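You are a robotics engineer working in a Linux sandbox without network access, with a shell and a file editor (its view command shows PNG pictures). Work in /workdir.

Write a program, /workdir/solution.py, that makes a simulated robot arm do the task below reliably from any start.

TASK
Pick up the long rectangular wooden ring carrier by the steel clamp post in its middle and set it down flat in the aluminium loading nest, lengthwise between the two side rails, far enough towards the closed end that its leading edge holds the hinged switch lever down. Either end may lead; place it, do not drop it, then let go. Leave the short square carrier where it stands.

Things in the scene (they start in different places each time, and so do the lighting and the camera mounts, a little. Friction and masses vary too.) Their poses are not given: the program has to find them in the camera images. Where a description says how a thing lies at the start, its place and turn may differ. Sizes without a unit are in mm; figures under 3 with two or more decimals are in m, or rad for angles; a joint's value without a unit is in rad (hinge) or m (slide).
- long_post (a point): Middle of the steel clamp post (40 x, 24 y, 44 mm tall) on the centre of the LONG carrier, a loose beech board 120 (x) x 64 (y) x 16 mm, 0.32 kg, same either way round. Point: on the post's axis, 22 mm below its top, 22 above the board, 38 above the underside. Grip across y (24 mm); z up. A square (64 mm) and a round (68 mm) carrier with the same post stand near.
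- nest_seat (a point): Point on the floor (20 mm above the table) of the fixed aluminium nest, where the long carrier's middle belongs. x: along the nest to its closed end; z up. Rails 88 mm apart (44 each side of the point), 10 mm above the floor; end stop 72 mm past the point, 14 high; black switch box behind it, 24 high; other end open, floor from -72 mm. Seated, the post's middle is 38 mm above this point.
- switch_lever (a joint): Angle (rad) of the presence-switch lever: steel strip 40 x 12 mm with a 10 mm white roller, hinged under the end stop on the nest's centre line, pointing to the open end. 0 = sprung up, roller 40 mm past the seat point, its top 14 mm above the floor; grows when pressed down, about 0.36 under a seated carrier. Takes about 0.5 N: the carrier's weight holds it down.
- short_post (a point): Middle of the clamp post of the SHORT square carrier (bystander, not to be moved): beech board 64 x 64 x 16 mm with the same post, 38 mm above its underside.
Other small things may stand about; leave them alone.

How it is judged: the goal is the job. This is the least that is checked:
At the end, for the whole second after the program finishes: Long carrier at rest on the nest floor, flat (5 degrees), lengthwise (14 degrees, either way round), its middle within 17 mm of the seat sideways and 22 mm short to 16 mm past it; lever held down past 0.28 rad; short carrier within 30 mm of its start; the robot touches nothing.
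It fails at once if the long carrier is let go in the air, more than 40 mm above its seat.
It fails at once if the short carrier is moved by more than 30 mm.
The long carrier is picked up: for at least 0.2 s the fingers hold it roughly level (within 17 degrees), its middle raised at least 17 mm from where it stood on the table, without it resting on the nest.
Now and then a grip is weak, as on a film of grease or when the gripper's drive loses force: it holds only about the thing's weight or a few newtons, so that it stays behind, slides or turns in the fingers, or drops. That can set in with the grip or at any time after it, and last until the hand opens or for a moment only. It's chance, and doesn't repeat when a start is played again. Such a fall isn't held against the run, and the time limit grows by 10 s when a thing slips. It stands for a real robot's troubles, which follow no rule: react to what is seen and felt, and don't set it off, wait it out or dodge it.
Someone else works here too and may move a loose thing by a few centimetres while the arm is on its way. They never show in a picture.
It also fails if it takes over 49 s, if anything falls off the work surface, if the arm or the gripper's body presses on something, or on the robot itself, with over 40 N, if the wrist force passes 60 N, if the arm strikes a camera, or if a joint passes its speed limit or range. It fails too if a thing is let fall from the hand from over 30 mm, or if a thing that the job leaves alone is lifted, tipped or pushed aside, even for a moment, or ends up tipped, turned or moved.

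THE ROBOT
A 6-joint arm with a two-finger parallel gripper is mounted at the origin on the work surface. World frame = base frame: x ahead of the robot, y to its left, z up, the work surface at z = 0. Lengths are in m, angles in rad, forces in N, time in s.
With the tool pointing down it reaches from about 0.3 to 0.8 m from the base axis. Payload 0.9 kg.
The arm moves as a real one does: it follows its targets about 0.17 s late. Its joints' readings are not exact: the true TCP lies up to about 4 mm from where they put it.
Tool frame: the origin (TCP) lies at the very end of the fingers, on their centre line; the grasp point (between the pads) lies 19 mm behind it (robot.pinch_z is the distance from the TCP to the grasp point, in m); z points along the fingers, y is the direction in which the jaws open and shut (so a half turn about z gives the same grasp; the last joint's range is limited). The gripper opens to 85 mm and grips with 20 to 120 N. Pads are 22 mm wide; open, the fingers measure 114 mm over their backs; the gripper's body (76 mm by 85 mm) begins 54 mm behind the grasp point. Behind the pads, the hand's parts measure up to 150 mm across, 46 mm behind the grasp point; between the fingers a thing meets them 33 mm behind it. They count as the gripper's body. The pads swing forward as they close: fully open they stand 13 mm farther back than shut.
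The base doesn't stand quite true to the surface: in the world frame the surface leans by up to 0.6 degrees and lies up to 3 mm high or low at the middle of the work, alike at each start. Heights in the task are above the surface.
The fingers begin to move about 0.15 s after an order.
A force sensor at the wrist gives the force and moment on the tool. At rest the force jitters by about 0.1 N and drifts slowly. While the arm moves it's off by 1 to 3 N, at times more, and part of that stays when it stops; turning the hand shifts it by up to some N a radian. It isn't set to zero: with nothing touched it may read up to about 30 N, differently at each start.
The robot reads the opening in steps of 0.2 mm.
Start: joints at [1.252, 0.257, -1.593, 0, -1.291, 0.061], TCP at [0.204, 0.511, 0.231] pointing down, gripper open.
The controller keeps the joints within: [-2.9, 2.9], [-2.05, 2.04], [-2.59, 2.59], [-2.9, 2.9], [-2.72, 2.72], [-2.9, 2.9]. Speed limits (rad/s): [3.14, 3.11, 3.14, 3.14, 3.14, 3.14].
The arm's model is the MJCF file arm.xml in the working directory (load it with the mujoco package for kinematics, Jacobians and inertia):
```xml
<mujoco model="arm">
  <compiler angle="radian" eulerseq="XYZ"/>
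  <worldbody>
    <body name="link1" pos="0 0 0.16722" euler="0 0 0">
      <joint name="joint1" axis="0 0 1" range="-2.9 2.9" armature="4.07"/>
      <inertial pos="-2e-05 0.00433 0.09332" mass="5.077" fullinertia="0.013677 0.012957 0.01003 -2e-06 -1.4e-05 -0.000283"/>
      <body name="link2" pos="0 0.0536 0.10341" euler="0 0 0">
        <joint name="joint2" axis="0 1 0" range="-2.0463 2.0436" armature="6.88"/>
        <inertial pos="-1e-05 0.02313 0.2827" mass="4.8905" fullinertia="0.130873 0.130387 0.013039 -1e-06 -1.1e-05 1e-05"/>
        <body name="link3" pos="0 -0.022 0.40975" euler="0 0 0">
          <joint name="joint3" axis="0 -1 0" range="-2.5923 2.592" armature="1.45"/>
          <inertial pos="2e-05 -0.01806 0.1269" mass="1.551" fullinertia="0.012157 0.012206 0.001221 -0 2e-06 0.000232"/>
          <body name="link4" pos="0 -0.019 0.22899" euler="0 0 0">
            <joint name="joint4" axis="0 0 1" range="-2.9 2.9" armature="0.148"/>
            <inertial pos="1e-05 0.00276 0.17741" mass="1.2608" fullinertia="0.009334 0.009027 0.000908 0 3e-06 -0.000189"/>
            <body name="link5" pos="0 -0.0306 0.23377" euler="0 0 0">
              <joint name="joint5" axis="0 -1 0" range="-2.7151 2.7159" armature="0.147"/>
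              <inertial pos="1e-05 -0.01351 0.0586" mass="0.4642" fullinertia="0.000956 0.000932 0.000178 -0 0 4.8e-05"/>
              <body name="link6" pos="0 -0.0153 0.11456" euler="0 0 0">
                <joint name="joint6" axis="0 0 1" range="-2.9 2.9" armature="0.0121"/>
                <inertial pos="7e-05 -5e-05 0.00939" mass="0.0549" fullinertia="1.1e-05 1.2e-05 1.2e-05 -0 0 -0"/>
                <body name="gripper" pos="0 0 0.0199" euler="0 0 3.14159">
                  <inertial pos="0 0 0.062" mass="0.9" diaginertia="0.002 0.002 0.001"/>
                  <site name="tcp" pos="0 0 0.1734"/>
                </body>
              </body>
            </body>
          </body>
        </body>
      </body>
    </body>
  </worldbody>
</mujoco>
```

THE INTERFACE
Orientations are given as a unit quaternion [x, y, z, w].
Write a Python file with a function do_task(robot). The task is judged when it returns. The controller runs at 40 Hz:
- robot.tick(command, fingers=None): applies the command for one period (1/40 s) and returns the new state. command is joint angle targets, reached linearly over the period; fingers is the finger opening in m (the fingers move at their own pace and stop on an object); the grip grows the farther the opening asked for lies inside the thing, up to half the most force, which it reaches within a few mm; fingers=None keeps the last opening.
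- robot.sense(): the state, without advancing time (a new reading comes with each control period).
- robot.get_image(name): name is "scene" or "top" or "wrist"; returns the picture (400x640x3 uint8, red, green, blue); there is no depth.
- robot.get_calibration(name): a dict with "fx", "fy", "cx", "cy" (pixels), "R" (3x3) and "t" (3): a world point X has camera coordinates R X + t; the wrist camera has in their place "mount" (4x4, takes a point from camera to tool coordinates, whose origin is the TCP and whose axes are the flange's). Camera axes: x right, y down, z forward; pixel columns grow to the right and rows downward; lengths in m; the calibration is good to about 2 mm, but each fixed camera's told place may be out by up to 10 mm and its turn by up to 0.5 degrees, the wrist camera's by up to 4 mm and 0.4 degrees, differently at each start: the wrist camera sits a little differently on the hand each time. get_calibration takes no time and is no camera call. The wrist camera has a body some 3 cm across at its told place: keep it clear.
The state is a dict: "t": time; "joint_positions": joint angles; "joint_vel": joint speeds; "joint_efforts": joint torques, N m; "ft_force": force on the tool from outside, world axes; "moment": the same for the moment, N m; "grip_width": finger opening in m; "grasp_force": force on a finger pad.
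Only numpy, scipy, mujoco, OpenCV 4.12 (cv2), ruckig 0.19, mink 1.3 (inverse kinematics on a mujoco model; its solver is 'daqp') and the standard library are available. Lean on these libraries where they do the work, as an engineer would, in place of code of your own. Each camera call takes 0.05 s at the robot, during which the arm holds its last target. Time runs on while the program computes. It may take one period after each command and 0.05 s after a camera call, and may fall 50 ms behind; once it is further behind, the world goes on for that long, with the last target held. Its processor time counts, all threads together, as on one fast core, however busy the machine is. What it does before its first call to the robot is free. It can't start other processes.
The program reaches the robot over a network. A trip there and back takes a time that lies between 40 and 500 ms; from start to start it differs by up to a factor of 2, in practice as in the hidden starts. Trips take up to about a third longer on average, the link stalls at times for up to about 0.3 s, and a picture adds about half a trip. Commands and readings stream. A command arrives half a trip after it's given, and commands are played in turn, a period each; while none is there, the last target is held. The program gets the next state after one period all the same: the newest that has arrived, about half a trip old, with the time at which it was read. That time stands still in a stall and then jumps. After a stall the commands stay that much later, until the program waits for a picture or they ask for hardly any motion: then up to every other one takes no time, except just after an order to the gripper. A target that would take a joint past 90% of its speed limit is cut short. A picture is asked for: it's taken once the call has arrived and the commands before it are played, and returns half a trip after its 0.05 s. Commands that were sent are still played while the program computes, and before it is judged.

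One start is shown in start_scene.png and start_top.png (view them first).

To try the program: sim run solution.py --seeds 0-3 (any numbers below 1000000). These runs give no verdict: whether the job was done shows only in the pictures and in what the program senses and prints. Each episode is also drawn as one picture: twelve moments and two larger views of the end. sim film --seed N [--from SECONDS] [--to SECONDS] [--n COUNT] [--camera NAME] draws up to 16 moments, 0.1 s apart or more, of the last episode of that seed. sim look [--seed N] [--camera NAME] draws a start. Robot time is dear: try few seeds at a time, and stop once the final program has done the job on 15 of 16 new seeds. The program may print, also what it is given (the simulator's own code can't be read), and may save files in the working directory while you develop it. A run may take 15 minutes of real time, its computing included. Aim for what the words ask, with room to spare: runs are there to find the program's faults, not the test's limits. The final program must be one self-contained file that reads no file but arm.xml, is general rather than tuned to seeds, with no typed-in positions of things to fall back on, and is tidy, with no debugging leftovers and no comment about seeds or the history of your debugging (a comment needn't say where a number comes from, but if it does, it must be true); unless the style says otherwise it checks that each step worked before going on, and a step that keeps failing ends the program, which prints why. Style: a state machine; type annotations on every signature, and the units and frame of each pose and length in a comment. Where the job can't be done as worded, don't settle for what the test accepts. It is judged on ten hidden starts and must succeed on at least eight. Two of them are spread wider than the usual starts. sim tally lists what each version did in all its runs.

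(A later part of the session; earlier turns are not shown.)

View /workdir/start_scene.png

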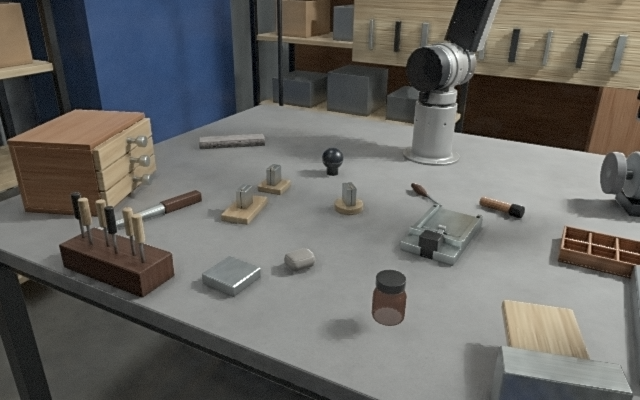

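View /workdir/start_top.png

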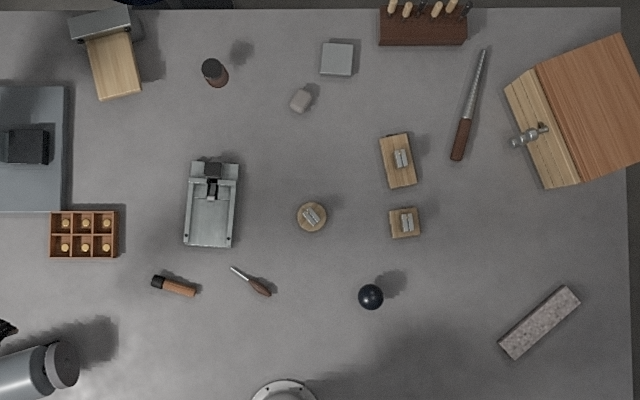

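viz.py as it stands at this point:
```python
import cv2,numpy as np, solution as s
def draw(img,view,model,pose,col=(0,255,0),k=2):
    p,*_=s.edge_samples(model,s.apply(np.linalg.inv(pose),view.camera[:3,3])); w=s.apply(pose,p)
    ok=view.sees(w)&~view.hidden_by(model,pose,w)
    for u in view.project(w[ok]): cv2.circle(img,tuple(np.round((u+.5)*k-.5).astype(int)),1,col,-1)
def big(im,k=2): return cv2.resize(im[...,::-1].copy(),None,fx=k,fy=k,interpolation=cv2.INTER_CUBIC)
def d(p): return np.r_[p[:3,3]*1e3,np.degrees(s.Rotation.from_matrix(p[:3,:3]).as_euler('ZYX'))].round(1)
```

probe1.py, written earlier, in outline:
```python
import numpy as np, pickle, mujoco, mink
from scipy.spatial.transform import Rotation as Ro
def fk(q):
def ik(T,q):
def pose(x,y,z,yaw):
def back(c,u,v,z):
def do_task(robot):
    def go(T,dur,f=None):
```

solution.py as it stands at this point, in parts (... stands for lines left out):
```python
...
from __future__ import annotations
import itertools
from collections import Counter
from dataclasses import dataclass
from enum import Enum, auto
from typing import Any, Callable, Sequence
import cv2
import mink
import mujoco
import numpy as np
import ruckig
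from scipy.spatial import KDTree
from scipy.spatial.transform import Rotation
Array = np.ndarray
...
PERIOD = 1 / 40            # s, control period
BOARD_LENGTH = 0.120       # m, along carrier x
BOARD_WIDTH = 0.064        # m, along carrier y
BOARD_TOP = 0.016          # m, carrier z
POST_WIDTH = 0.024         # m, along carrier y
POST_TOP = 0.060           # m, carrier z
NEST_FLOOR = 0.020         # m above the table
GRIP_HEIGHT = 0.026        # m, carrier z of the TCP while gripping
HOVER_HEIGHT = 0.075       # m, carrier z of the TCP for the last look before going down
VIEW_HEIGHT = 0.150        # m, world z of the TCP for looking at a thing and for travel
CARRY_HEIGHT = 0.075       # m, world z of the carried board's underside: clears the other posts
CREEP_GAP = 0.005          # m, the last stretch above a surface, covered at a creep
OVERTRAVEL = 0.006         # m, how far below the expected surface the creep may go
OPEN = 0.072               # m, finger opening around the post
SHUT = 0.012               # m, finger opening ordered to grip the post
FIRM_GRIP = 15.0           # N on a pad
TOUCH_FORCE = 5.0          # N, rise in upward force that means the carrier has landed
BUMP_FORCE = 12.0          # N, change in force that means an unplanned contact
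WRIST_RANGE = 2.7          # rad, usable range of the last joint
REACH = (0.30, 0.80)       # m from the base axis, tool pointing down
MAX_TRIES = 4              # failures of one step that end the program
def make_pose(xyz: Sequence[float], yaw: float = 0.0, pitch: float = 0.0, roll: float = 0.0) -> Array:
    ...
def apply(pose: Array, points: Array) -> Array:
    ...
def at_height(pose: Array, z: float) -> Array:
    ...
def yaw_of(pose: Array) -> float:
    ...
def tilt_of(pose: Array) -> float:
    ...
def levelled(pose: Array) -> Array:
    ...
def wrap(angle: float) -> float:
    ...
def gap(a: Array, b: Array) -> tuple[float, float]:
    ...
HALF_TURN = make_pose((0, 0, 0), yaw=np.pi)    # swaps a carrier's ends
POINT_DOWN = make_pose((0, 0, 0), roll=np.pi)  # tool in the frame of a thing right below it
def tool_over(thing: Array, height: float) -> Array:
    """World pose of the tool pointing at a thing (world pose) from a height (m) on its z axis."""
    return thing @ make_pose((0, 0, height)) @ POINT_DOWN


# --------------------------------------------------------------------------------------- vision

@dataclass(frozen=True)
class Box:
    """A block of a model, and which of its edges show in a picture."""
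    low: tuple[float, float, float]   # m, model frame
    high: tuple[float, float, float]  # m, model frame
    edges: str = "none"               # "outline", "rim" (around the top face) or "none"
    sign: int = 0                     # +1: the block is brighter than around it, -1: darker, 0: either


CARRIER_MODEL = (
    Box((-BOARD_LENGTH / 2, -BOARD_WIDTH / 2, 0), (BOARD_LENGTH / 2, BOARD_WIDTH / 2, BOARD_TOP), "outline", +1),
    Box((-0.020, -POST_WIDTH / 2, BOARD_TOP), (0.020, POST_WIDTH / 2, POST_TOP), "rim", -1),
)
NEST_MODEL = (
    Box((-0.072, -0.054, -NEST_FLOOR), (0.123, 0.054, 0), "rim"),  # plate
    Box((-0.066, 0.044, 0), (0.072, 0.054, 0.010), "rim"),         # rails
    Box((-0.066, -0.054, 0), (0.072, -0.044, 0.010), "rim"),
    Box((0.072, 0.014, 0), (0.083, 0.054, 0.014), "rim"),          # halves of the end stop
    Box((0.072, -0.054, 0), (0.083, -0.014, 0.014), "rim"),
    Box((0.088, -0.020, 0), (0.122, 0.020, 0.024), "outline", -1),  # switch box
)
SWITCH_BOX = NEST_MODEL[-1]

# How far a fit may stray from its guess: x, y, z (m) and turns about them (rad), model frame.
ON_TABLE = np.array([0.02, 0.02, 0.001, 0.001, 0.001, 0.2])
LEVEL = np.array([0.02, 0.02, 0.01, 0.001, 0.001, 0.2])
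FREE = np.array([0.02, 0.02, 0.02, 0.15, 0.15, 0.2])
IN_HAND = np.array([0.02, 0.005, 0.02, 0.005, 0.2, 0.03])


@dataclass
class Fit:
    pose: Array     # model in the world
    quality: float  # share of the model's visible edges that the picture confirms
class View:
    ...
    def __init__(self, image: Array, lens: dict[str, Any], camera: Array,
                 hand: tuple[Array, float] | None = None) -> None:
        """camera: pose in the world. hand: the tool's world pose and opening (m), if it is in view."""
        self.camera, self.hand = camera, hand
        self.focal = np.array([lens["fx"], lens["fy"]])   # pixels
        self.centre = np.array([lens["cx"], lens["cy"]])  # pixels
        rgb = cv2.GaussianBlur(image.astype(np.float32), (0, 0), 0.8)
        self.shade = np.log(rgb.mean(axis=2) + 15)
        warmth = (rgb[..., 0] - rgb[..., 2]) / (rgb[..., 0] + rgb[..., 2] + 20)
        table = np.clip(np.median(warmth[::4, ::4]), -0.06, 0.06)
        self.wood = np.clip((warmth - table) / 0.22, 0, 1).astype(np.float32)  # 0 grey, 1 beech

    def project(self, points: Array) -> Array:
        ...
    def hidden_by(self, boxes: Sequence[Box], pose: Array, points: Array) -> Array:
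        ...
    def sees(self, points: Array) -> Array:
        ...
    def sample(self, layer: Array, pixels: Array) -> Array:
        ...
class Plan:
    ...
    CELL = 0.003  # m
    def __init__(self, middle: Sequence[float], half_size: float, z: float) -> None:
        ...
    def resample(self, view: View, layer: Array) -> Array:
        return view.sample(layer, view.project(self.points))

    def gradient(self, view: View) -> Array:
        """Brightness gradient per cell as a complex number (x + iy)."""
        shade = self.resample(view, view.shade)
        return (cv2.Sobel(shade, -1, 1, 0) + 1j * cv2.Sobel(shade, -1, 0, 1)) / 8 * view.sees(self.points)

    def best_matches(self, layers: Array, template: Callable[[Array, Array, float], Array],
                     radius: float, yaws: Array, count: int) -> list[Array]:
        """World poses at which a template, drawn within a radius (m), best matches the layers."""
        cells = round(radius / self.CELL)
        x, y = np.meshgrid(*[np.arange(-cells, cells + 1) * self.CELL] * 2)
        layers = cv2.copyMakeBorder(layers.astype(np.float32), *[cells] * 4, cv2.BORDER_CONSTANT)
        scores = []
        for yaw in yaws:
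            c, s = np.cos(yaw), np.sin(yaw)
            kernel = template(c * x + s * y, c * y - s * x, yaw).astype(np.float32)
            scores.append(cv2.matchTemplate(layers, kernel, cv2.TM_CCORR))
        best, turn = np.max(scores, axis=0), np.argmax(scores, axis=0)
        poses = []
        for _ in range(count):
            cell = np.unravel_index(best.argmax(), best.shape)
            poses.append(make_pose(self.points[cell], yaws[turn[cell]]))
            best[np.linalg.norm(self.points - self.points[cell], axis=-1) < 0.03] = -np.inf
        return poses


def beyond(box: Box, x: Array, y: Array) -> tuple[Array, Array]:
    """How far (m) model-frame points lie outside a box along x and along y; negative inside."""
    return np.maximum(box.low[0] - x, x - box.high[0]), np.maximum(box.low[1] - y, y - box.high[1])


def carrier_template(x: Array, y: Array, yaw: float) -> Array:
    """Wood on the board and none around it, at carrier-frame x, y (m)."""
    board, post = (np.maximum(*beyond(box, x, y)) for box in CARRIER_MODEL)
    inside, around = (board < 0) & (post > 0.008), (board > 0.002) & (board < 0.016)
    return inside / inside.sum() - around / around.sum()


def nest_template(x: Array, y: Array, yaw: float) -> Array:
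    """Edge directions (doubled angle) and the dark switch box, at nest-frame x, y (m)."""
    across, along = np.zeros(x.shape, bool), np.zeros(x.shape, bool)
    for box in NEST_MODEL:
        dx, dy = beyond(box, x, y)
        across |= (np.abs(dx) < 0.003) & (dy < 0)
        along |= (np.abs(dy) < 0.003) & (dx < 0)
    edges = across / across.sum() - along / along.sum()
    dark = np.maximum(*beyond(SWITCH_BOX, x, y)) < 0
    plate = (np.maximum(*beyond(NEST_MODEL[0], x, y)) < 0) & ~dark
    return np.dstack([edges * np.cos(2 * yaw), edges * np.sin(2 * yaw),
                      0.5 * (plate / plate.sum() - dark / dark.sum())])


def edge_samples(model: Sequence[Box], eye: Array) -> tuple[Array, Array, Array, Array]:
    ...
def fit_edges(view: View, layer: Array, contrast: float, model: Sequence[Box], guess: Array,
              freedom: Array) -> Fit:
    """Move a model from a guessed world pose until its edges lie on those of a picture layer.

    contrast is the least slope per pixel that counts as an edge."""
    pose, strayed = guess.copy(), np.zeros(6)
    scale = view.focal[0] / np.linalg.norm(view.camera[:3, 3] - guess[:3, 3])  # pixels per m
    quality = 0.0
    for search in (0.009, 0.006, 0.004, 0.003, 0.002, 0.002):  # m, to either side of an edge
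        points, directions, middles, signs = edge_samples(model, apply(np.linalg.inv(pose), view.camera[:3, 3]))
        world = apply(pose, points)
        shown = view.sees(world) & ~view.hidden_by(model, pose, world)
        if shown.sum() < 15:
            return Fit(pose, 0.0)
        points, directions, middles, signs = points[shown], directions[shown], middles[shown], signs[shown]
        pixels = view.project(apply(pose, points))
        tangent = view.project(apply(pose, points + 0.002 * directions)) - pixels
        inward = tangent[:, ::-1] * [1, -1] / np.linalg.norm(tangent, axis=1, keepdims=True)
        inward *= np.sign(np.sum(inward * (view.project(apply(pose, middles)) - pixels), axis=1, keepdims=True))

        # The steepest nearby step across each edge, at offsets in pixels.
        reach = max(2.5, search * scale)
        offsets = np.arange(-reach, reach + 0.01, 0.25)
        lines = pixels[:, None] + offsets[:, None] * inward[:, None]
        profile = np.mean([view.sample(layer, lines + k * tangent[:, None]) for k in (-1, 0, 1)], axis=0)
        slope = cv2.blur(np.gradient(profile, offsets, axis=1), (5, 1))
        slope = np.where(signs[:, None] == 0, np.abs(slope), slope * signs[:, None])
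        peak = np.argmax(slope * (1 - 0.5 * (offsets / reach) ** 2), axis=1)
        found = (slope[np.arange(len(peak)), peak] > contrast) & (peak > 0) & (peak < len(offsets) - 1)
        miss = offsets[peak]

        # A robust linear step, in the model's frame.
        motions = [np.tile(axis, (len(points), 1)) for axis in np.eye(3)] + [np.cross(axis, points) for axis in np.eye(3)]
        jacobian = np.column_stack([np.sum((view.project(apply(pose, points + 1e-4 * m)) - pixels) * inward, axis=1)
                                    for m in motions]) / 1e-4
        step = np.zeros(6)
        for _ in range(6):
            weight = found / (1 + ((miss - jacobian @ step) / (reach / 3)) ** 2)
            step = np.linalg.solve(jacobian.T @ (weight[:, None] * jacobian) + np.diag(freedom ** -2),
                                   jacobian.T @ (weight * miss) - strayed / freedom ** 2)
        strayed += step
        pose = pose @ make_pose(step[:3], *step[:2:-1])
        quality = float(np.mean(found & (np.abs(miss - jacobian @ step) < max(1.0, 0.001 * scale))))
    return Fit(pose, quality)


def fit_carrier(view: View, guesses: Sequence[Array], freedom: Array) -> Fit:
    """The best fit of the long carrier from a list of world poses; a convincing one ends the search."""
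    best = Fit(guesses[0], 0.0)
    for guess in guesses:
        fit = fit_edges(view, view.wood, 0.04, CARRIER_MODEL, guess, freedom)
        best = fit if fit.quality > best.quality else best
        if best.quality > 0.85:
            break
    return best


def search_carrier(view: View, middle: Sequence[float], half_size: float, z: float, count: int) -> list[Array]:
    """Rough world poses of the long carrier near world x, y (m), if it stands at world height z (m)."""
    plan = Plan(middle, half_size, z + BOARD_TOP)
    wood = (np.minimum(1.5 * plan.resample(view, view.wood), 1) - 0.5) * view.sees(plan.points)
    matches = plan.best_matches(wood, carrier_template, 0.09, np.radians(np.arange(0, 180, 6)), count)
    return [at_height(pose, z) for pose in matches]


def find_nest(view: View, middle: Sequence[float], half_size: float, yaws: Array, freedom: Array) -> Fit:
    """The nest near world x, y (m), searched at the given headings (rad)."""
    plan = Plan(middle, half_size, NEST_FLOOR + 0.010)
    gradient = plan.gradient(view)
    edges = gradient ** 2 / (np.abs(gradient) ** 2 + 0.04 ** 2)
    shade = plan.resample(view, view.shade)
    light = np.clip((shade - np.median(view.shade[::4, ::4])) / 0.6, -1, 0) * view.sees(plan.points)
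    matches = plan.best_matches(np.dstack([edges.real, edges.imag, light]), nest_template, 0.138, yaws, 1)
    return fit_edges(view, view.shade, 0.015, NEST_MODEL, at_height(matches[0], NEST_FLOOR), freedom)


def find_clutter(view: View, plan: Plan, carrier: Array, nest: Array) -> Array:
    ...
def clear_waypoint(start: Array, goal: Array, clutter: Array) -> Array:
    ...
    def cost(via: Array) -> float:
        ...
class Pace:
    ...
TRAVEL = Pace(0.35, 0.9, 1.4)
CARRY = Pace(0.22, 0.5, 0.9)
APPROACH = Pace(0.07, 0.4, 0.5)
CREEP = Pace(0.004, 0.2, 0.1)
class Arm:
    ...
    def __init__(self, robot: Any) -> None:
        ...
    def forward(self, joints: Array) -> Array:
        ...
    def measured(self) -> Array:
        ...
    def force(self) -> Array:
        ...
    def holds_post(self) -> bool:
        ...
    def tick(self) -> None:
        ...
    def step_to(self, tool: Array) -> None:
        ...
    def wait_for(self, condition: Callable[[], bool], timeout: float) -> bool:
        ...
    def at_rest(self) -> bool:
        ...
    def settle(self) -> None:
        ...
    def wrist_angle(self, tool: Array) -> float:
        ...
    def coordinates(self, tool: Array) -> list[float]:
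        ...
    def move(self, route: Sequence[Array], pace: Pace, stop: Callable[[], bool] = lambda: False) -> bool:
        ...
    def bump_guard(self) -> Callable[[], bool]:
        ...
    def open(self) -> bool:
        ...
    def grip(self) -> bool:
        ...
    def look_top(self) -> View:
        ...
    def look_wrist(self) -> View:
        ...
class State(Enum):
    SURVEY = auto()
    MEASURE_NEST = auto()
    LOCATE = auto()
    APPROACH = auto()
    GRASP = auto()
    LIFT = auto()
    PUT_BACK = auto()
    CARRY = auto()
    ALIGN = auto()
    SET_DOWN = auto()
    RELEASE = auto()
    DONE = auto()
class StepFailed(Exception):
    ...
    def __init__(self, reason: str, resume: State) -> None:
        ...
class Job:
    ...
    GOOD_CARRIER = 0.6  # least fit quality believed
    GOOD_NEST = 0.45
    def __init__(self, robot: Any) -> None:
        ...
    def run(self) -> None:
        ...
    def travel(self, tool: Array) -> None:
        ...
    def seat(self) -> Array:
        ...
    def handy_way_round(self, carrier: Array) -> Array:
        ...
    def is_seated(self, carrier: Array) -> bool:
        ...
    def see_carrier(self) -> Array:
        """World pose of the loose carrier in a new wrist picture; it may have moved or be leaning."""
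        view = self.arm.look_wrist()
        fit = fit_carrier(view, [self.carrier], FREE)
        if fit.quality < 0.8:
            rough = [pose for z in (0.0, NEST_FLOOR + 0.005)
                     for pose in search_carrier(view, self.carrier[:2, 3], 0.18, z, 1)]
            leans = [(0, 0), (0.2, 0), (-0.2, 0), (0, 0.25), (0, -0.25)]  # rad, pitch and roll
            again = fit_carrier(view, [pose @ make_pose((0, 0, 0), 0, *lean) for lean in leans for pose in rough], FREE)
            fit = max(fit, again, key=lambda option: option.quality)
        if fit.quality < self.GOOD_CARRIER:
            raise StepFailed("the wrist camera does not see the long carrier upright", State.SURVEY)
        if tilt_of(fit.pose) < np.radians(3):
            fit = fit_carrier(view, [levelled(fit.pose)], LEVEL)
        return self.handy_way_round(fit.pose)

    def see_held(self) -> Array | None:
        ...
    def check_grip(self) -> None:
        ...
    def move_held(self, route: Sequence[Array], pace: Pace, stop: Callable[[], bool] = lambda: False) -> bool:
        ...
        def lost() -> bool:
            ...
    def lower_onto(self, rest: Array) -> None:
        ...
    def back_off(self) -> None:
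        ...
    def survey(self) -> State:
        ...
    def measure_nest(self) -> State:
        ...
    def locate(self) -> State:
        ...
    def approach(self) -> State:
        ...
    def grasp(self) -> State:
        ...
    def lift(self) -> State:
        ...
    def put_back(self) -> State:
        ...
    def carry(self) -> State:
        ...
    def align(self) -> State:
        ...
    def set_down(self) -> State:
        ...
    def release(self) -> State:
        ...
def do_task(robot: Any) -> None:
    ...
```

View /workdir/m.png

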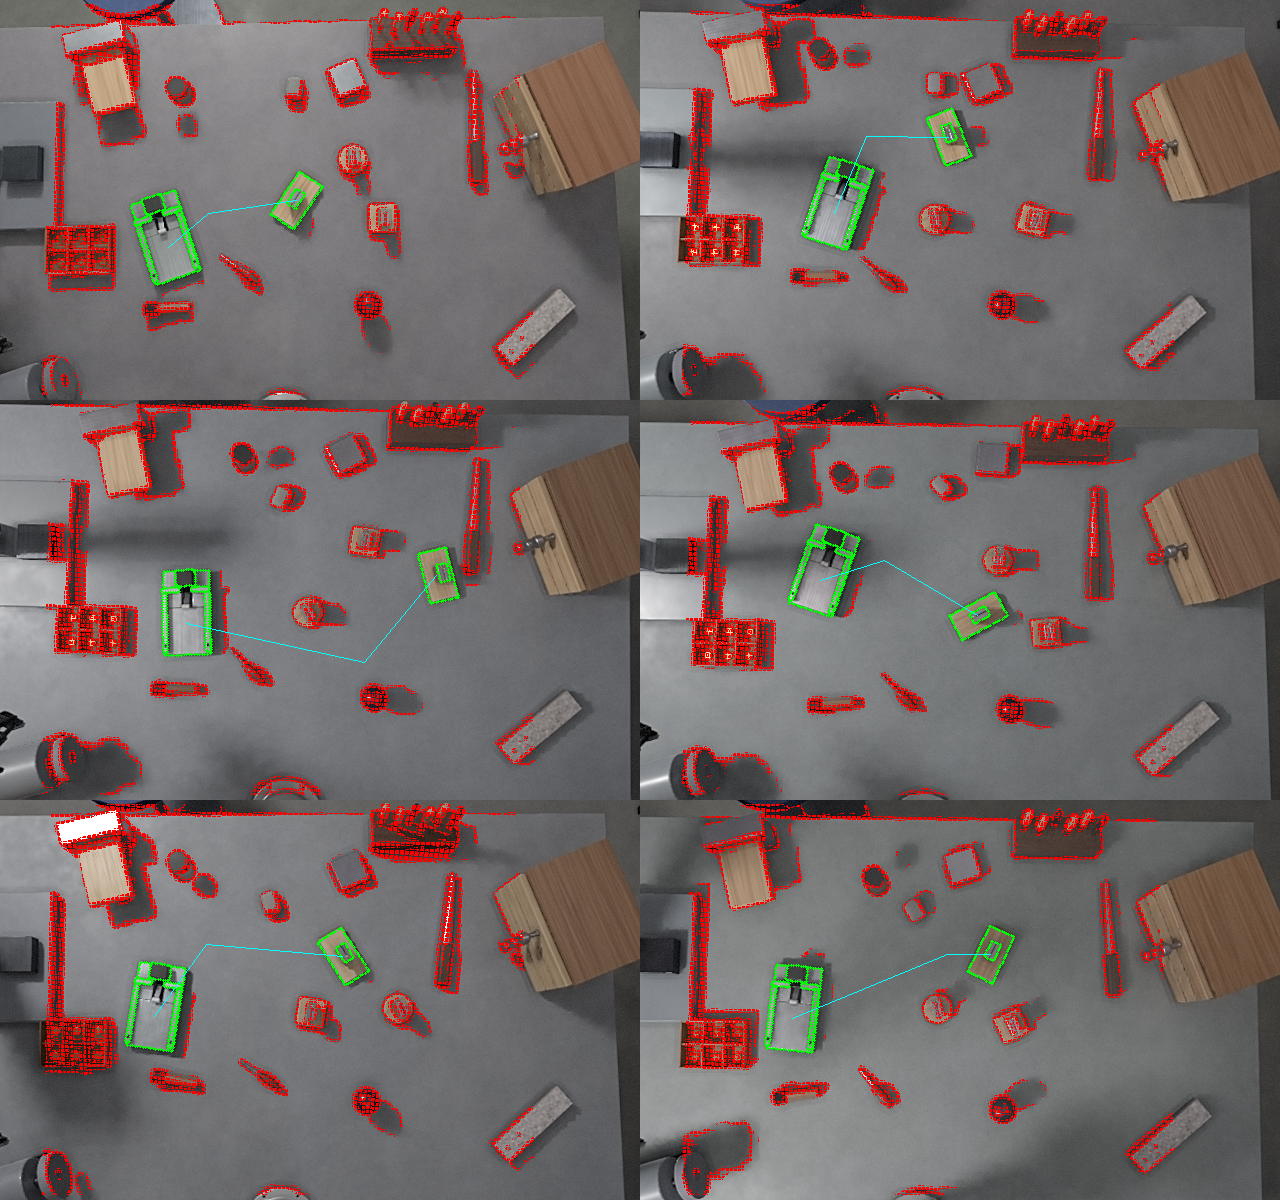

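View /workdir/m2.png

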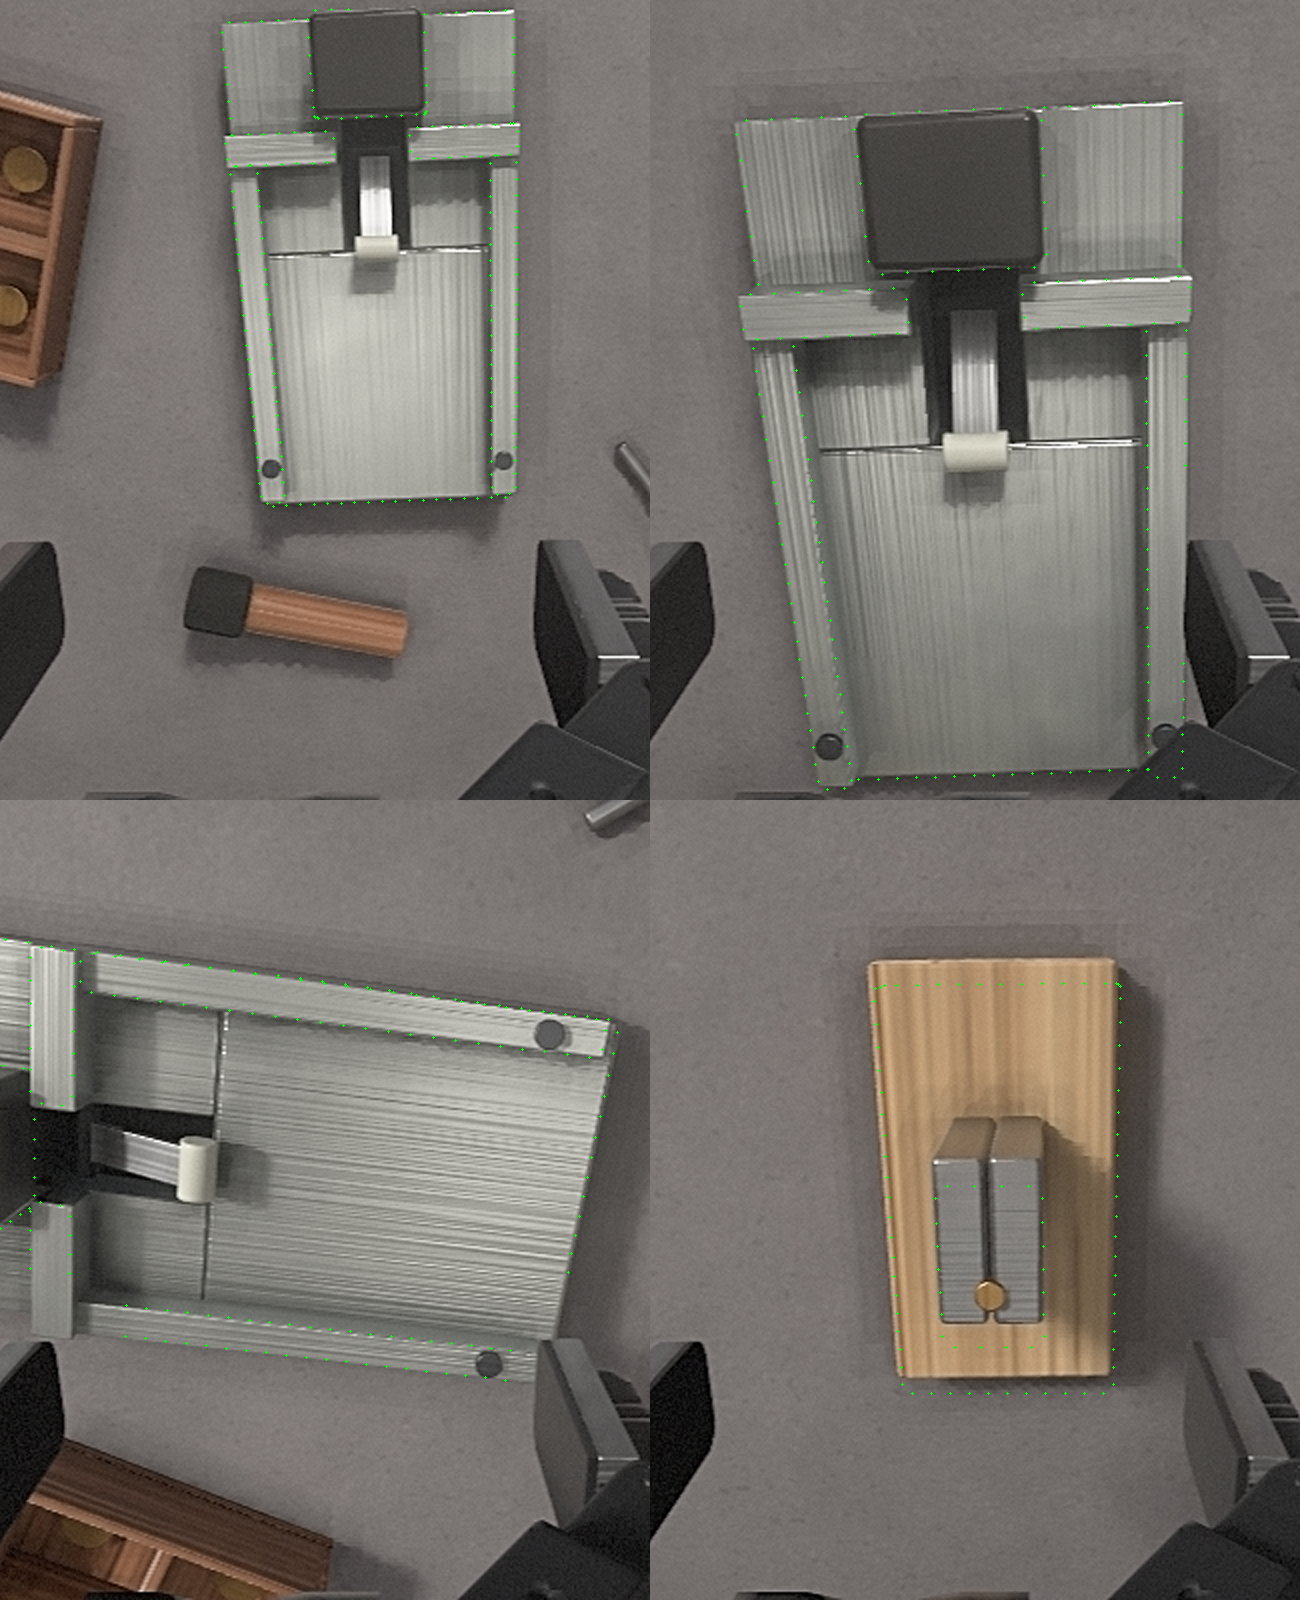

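```bash
cd /workdir; cat > t2.py <<'E'
import pickle,time,cv2,numpy as np, solution as s
from viz import *
from probe1 import fk
np.set_printoptions(suppress=True)
C,L,S=pickle.load(open('d/p1.pkl','rb'))
c=C['top'];W=np.eye(4);W[:3,:3]=c['R'];W[:3,3]=c['t']
rows=[]
for i in (0,7,8):
    T=fk(S[i][2]['joint_positions']); v=s.View(S[i][1],C['wrist'],T@C['wrist']['mount'],(T,.085)) if i else s.View(S[0][1],c,np.linalg.inv(W))
    g=s.search_carrier(v,(.5,0),.18,0,1)
    for fr in (s.LEVEL,s.FREE)if i else (s.ON_TABLE,): f=s.fit_carrier(v,g,fr); print(d(g[0]),d(f.pose),f.quality)
    k=2 if i else 8;u=v.project(f.pose[:3,3]+[0,0,.016])*k; u=u.astype(int); r=[]
    for im in (S[i][1],np.dstack([v.wood*255]*3).astype('u1')):
        o=big(im,k); draw(o,v,s.CARRIER_MODEL,f.pose,(0,0,255),k=k); r.append(o[u[1]-260:u[1]+260,u[0]-220:u[0]+220])
    rows.append(np.vstack(r))
cv2.imwrite('m.png',np.hstack(rows))
E
python t2.py
```

View /workdir/m.png

```text
[518. -24.   0. 144.   0.   0.] [517.9 -22.7   0.3 145.1  -0.    0. ] 0.5777777777777777
[527. -33.   0. 144.   0.   0.] [526.7 -34.2  -2.5 146.2  -0.    0. ] 0.9555555555555556
[527. -33.   0. 144.   0.   0.] [526.5 -34.5  -2.6 146.2  -0.1   1.1] 0.9222222222222223
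[527. -33.   0. 144.   0.   0.] [526.9 -33.7  -2.5 146.3   0.    0. ] 0.9222222222222223
[527. -33.   0. 144.   0.   0.] [526.6 -33.9  -2.7 146.2   0.1   0.9] 0.9333333333333333
```

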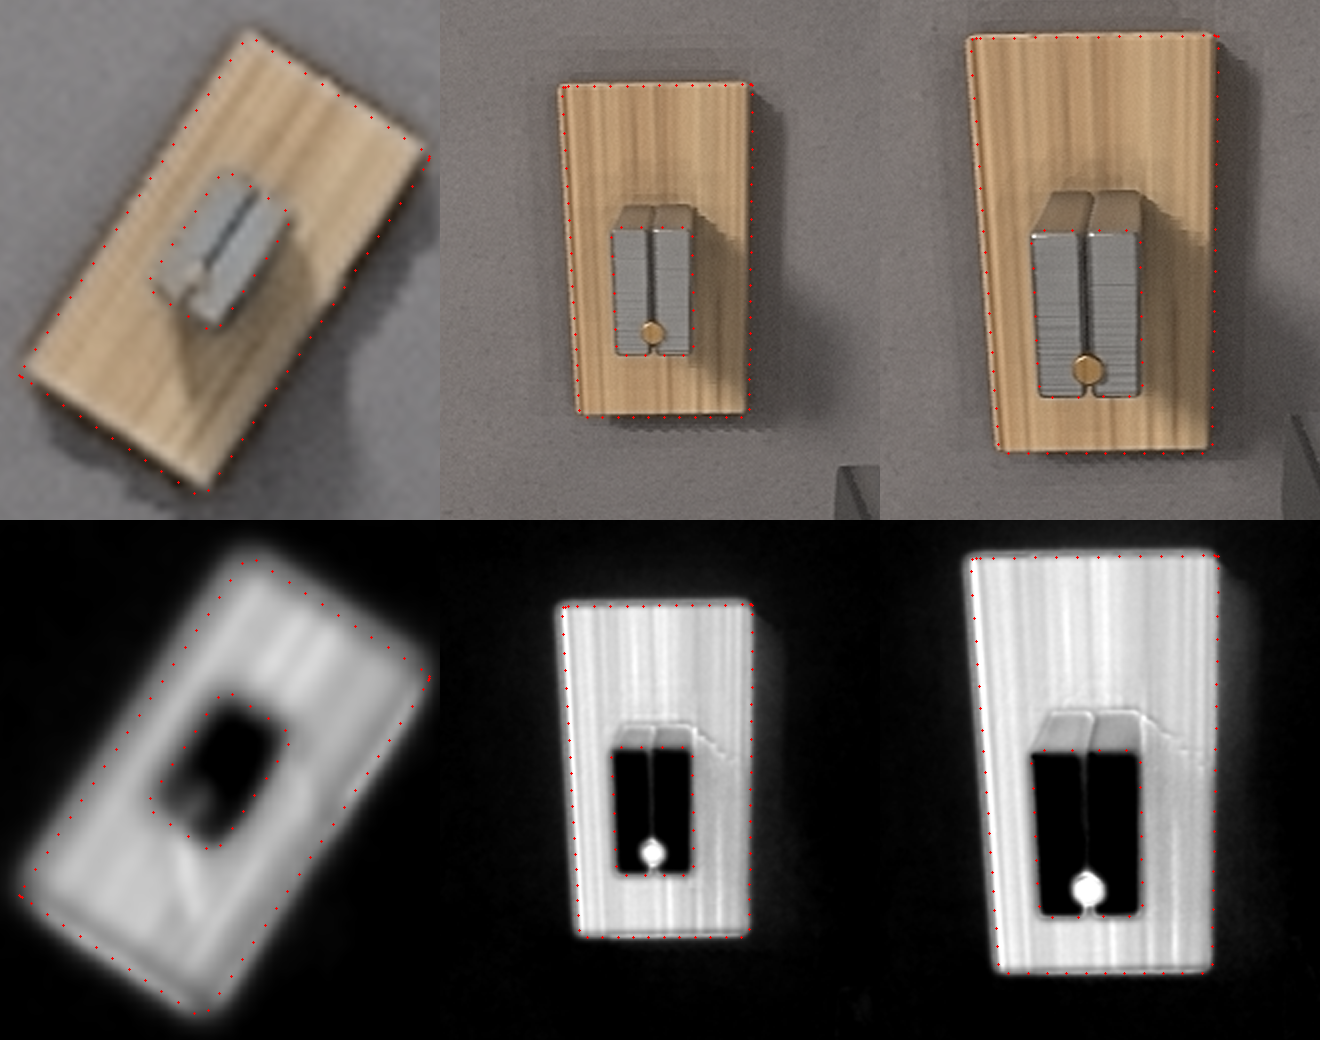

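```bash
cd /workdir; python - <<'E'
s=open('solution.py').read()
def rep(a,b):
    global s
    assert s.count(a)==1,a
    s=s.replace(a,b)
rep("""        warmth = (rgb[..., 0] - rgb[..., 2]) / (rgb[..., 0] + rgb[..., 2] + 20)
""","""        brightness = cv2.dilate(rgb[..., 0] + rgb[..., 2], np.ones((3, 3)))  # keeps dark fringes from looking warm
        warmth = (rgb[..., 0] - rgb[..., 2]) / (brightness + 20)
""")
rep("""        quality = float(np.mean(found & (np.abs(miss - jacobian @ step) < max(1.0, 0.001 * scale))))
""","""        confirmed = found & (np.abs(miss - jacobian @ step) < max(1.3, 0.0012 * scale))
        quality = float(np.min(confirmed @ directions[:, :2] / np.maximum(directions[:, :2].sum(axis=0), 1)))
""")
rep("quality: float  # share of the model's visible edges that the picture confirms","quality: float  # share of the visible edges that the picture confirms, along x or y, whichever is less")
rep("""        layers = cv2.copyMakeBorder(layers.astype(np.float32), *[cells] * 4, cv2.BORDER_CONSTANT)
""","""        padded = [np.pad(layer.astype(np.float32), cells) for layer in layers]
""")
rep("""            kernel = template(c * x + s * y, c * y - s * x, yaw).astype(np.float32)
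            scores.append(cv2.matchTemplate(layers, kernel, cv2.TM_CCORR))
""","""            kernels = template(c * x + s * y, c * y - s * x, yaw)
            scores.append(sum(cv2.matchTemplate(layer, kernel.astype(np.float32), cv2.TM_CCORR)
                              for layer, kernel in zip(padded, kernels)))
""")
rep("layers: Array, template: Callable[[Array, Array, float], Array],","layers: Sequence[Array], template: Callable[[Array, Array, float], list[Array]],")
rep("def carrier_template(x: Array, y: Array, yaw: float) -> Array:","def carrier_template(x: Array, y: Array, yaw: float) -> list[Array]:")
rep("def nest_template(x: Array, y: Array, yaw: float) -> Array:","def nest_template(x: Array, y: Array, yaw: float) -> list[Array]:")
rep("return inside / inside.sum() - around / around.sum()","return [inside / inside.sum() - around / around.sum()]")
rep("""np.dstack([edges * np.cos(2 * yaw), edges * np.sin(2 * yaw),
                      0.5 * (plate / plate.sum() - dark / dark.sum())])""","""[edges * np.cos(2 * yaw), edges * np.sin(2 * yaw), 0.5 * (plate / plate.sum() - dark / dark.sum())]""")
rep("best_matches(wood,","best_matches([wood],")
rep("np.dstack([edges.real, edges.imag, light])","[edges.real, edges.imag, light]")
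rep("if best.quality > 0.85:","if best.quality > 0.8:")
rep("if fit.quality < 0.8:","if fit.quality < 0.75:")
open('solution.py','w').write(s)
E
python t1.py; python t2.py
cat > hook.py <<'E'

import pickle as _pk, time as _tm
def do_task(robot):
    LOG=[];TR=[];cur=['']
    class R:
        def __getattr__(s,n): return getattr(robot,n)
        def tick(s,q,f=None):
            st=robot.tick(q,f); TR.append((cur[0],q.copy(),f,st)); return st
    def d(p): return np.r_[p[:3,3]*1e3,np.degrees(Rotation.from_matrix(p[:3,:3]).as_euler('ZYX'))].round(1).tolist()
    vi=View.__init__
    def vinit(s,image,lens,camera,hand=None):
        vi(s,image,lens,camera,hand); s.rec=dict(image=image,lens=lens,camera=camera,hand=hand,state=cur[0],fits=[],t=robot.sense()['t']); LOG.append(s.rec)
    View.__init__=vinit
    g=globals(); fe=g['fit_edges']
    def fe2(view,layer,c,model,guess,fr):
        f=fe(view,layer,c,model,guess,fr); view.rec['fits'].append((model is NEST_MODEL,guess,f.pose,f.quality,fr)); return f
    g['fit_edges']=fe2
    job=Job(R()); T=[]
    for st in State:
        n=st.name.lower()
        if hasattr(job,n):
            def w(f=getattr(job,n),n=n):
                cur[0]=n; T.append(f"{n}@{job.arm.state['t']:.1f}"); return f()
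            setattr(job,n,w)
    if 'FAULT' in g: FAULT(job,cur)
    try: job.run()
    finally:
        print(' '.join(T))
        print('q',[(r['state'][:4],len(r['fits']),round(max([f[3] for f in r['fits']]+[0]),2)) for r in LOG])
        print('nest',d(job.nest),'held',d(job.held@POINT_DOWN),'final in nest',d(np.linalg.inv(job.nest)@job.carrier))
        _pk.dump((LOG,TR),open('d/r_%d_%d.pkl'%tuple(job.nest[:2,3]*1e4),'wb')); print('r_%d_%d'%tuple(job.nest[:2,3]*1e4))
E
cat > show.py <<'E'
import sys,pickle,cv2,numpy as np, solution as s
from viz import *
np.set_printoptions(suppress=True,linewidth=200)
LOG,TR=pickle.load(open(f'd/{sys.argv[1]}.pkl','rb')); out=[]
for r in LOG:
    v=s.View(r['image'],r['lens'],r['camera'],r['hand']); o=big(r['image'],1)
    for nest in (True,False):
        F=[f for f in r['fits'] if f[0]==nest]
        if F:
            f=max(F,key=lambda f:f[3]); draw(o,v,s.NEST_MODEL if nest else s.CARRIER_MODEL,f[2],k=1)
            print(r['state'],round(r['t'],1),len(F),d(f[2]),round(f[3],2),'tool',d(np.linalg.inv(r['hand'][0])@f[2]@s.POINT_DOWN) if r['hand'] else '')
    cv2.putText(o,f"{r['state']} {r['t']:.1f}",(5,20),0,.6,(0,255,255),2); out.append(o)
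while len(out)%3: out.append(0*o)
cv2.imwrite('m.png',np.vstack([np.hstack(out[k:k+3]) for k in range(0,len(out),3)]))
if len(sys.argv)>2:
    from probe1 import fk
    for i,(n,q,f,st) in enumerate(TR):
        if n in sys.argv[3:] and i%int(sys.argv[2])==0: print(n,round(st['t'],2),round(fk(q)[2,3]*1e3,1),round(fk(st['joint_positions'])[2,3]*1e3,1),st['ft_force'].round(1),round(st['grip_width']*1e3,1),round(st['grasp_force'],1))
E
cat solution.py hook.py > dbg.py; sim run dbg.py --seeds 1
```

```text
[413.6 273.6  19.9  17.9  -0.    0. ] 0.91 [517.6 -22.6   0.1 144.   -0.   -0. ] [0.9, 0.37, 0.26] [0.79 0.14 0.02]
[491.6 213.6  20.4 -18.4  -0.    0. ] 0.86 [667.6 -56.7   0.3  17.2  -0.   -0. ] [0.94, 0.48, 0.28] [0.68 0.14 0.02]
[468.5 231.3  19.6   1.1  -0.    0. ] 0.9 [ 570.  -357.     0.3   11.6    0.    -0. ] [0.93, 0.37, 0.47] [0.66 0.15 0.02]
[569.4 246.9  19.5 -19.2   0.   -0. ] 0.91 [ 480.3 -122.3    0.1  115.9    0.    -0. ] [0.94, 0.4, 0.38] [0.64 0.11 0.02]
[484.8 307.1  20.9  -9.   -0.    0. ] 0.91 [ 623.6 -135.8   -0.    29.2   -0.    -0. ] [0.9, 0.39, 0.3] [0.51 0.11 0.01]
[480.4 310.2  20.4  -6.4  -0.    0. ] 0.92 [ 626.3 -153.8   -0.1  152.     0.    -0. ] [0.9, 0.44, 0.23] [0.54 0.12 0.02]
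2 [420.3 264.3  19.1  18.4  -0.   -0. ] 0.8533333333333334
3 [420.2 264.6  18.5  18.4  -0.1  -0. ] 0.8771929824561403
4 [420.2 264.3  18.1  18.5  -0.1   0. ] 0.9178082191780822
5 [420.1 260.6  17.8  18.7  -0.   -0.1] 0.7966101694915254
6 [424.5 265.3  17.6  18.5  -0.    0. ] 0.819672131147541
7 [517.6 -22.6   0.1 144.   -0.   -0. ] 0.0
8 [517.6 -22.6   0.1 144.   -0.   -0. ] 0.0
[521. -24.   0. 144.   0.   0.] [518.3 -23.    0.  143.8   0.   -0. ] 0.8666666666666667
[527. -33.   0. 144.   0.   0.] [527.3 -34.5   0.9 146.2   0.    0. ] 0.9444444444444444
[527. -33.   0. 144.   0.   0.] [527.2 -34.7   0.8 146.2  -0.1   0.6] 1.0
[527. -33.   0. 144.   0.   0.] [527.2 -33.9  -0.8 145.8   0.    0. ] 1.0
[527. -33.   0. 144.   0.   0.] [526.9 -34.3  -0.9 145.7   0.1   1.3] 1.0
seed 1: ran (18.52 s, 0.53 s of it while the program computed)
  peaks (forces smoothed over 0.04 s; joint_speed as a share of its limit): {'wrist_N': 12.23, 'joint_speed': 0.27}
  printed:
    17.2 s: the long carrier is seated in the nest.
    survey@0.0 measure_nest@0.0 locate@2.6 approach@4.4 grasp@5.6 lift@7.6 carry@8.9 align@10.9 set_down@11.3 release@15.4
    q [('surv', 2, 0.91), ('meas', 1, 0.99), ('loca', 3, 1.0), ('appr', 2, 1.0), ('gras', 1, 0.87), ('lift', 1, 1.0), ('alig', 1, 0.85), ('set_', 1, 1.0), ('rele', 2, 1.0)]
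    nest [420.1, 264.3, 18.1, 18.3, 0.0, 0.0] held [-0.5, -2.8, 29.4, 0.1, -0.4, -0.1] final in nest [0.2, -0.6, -2.5, 0.5, 0.0, -0.0]
    r_4200_2643
seed 1 drawn, picture: /workdir/pics/film_3_1.png
1 run
```

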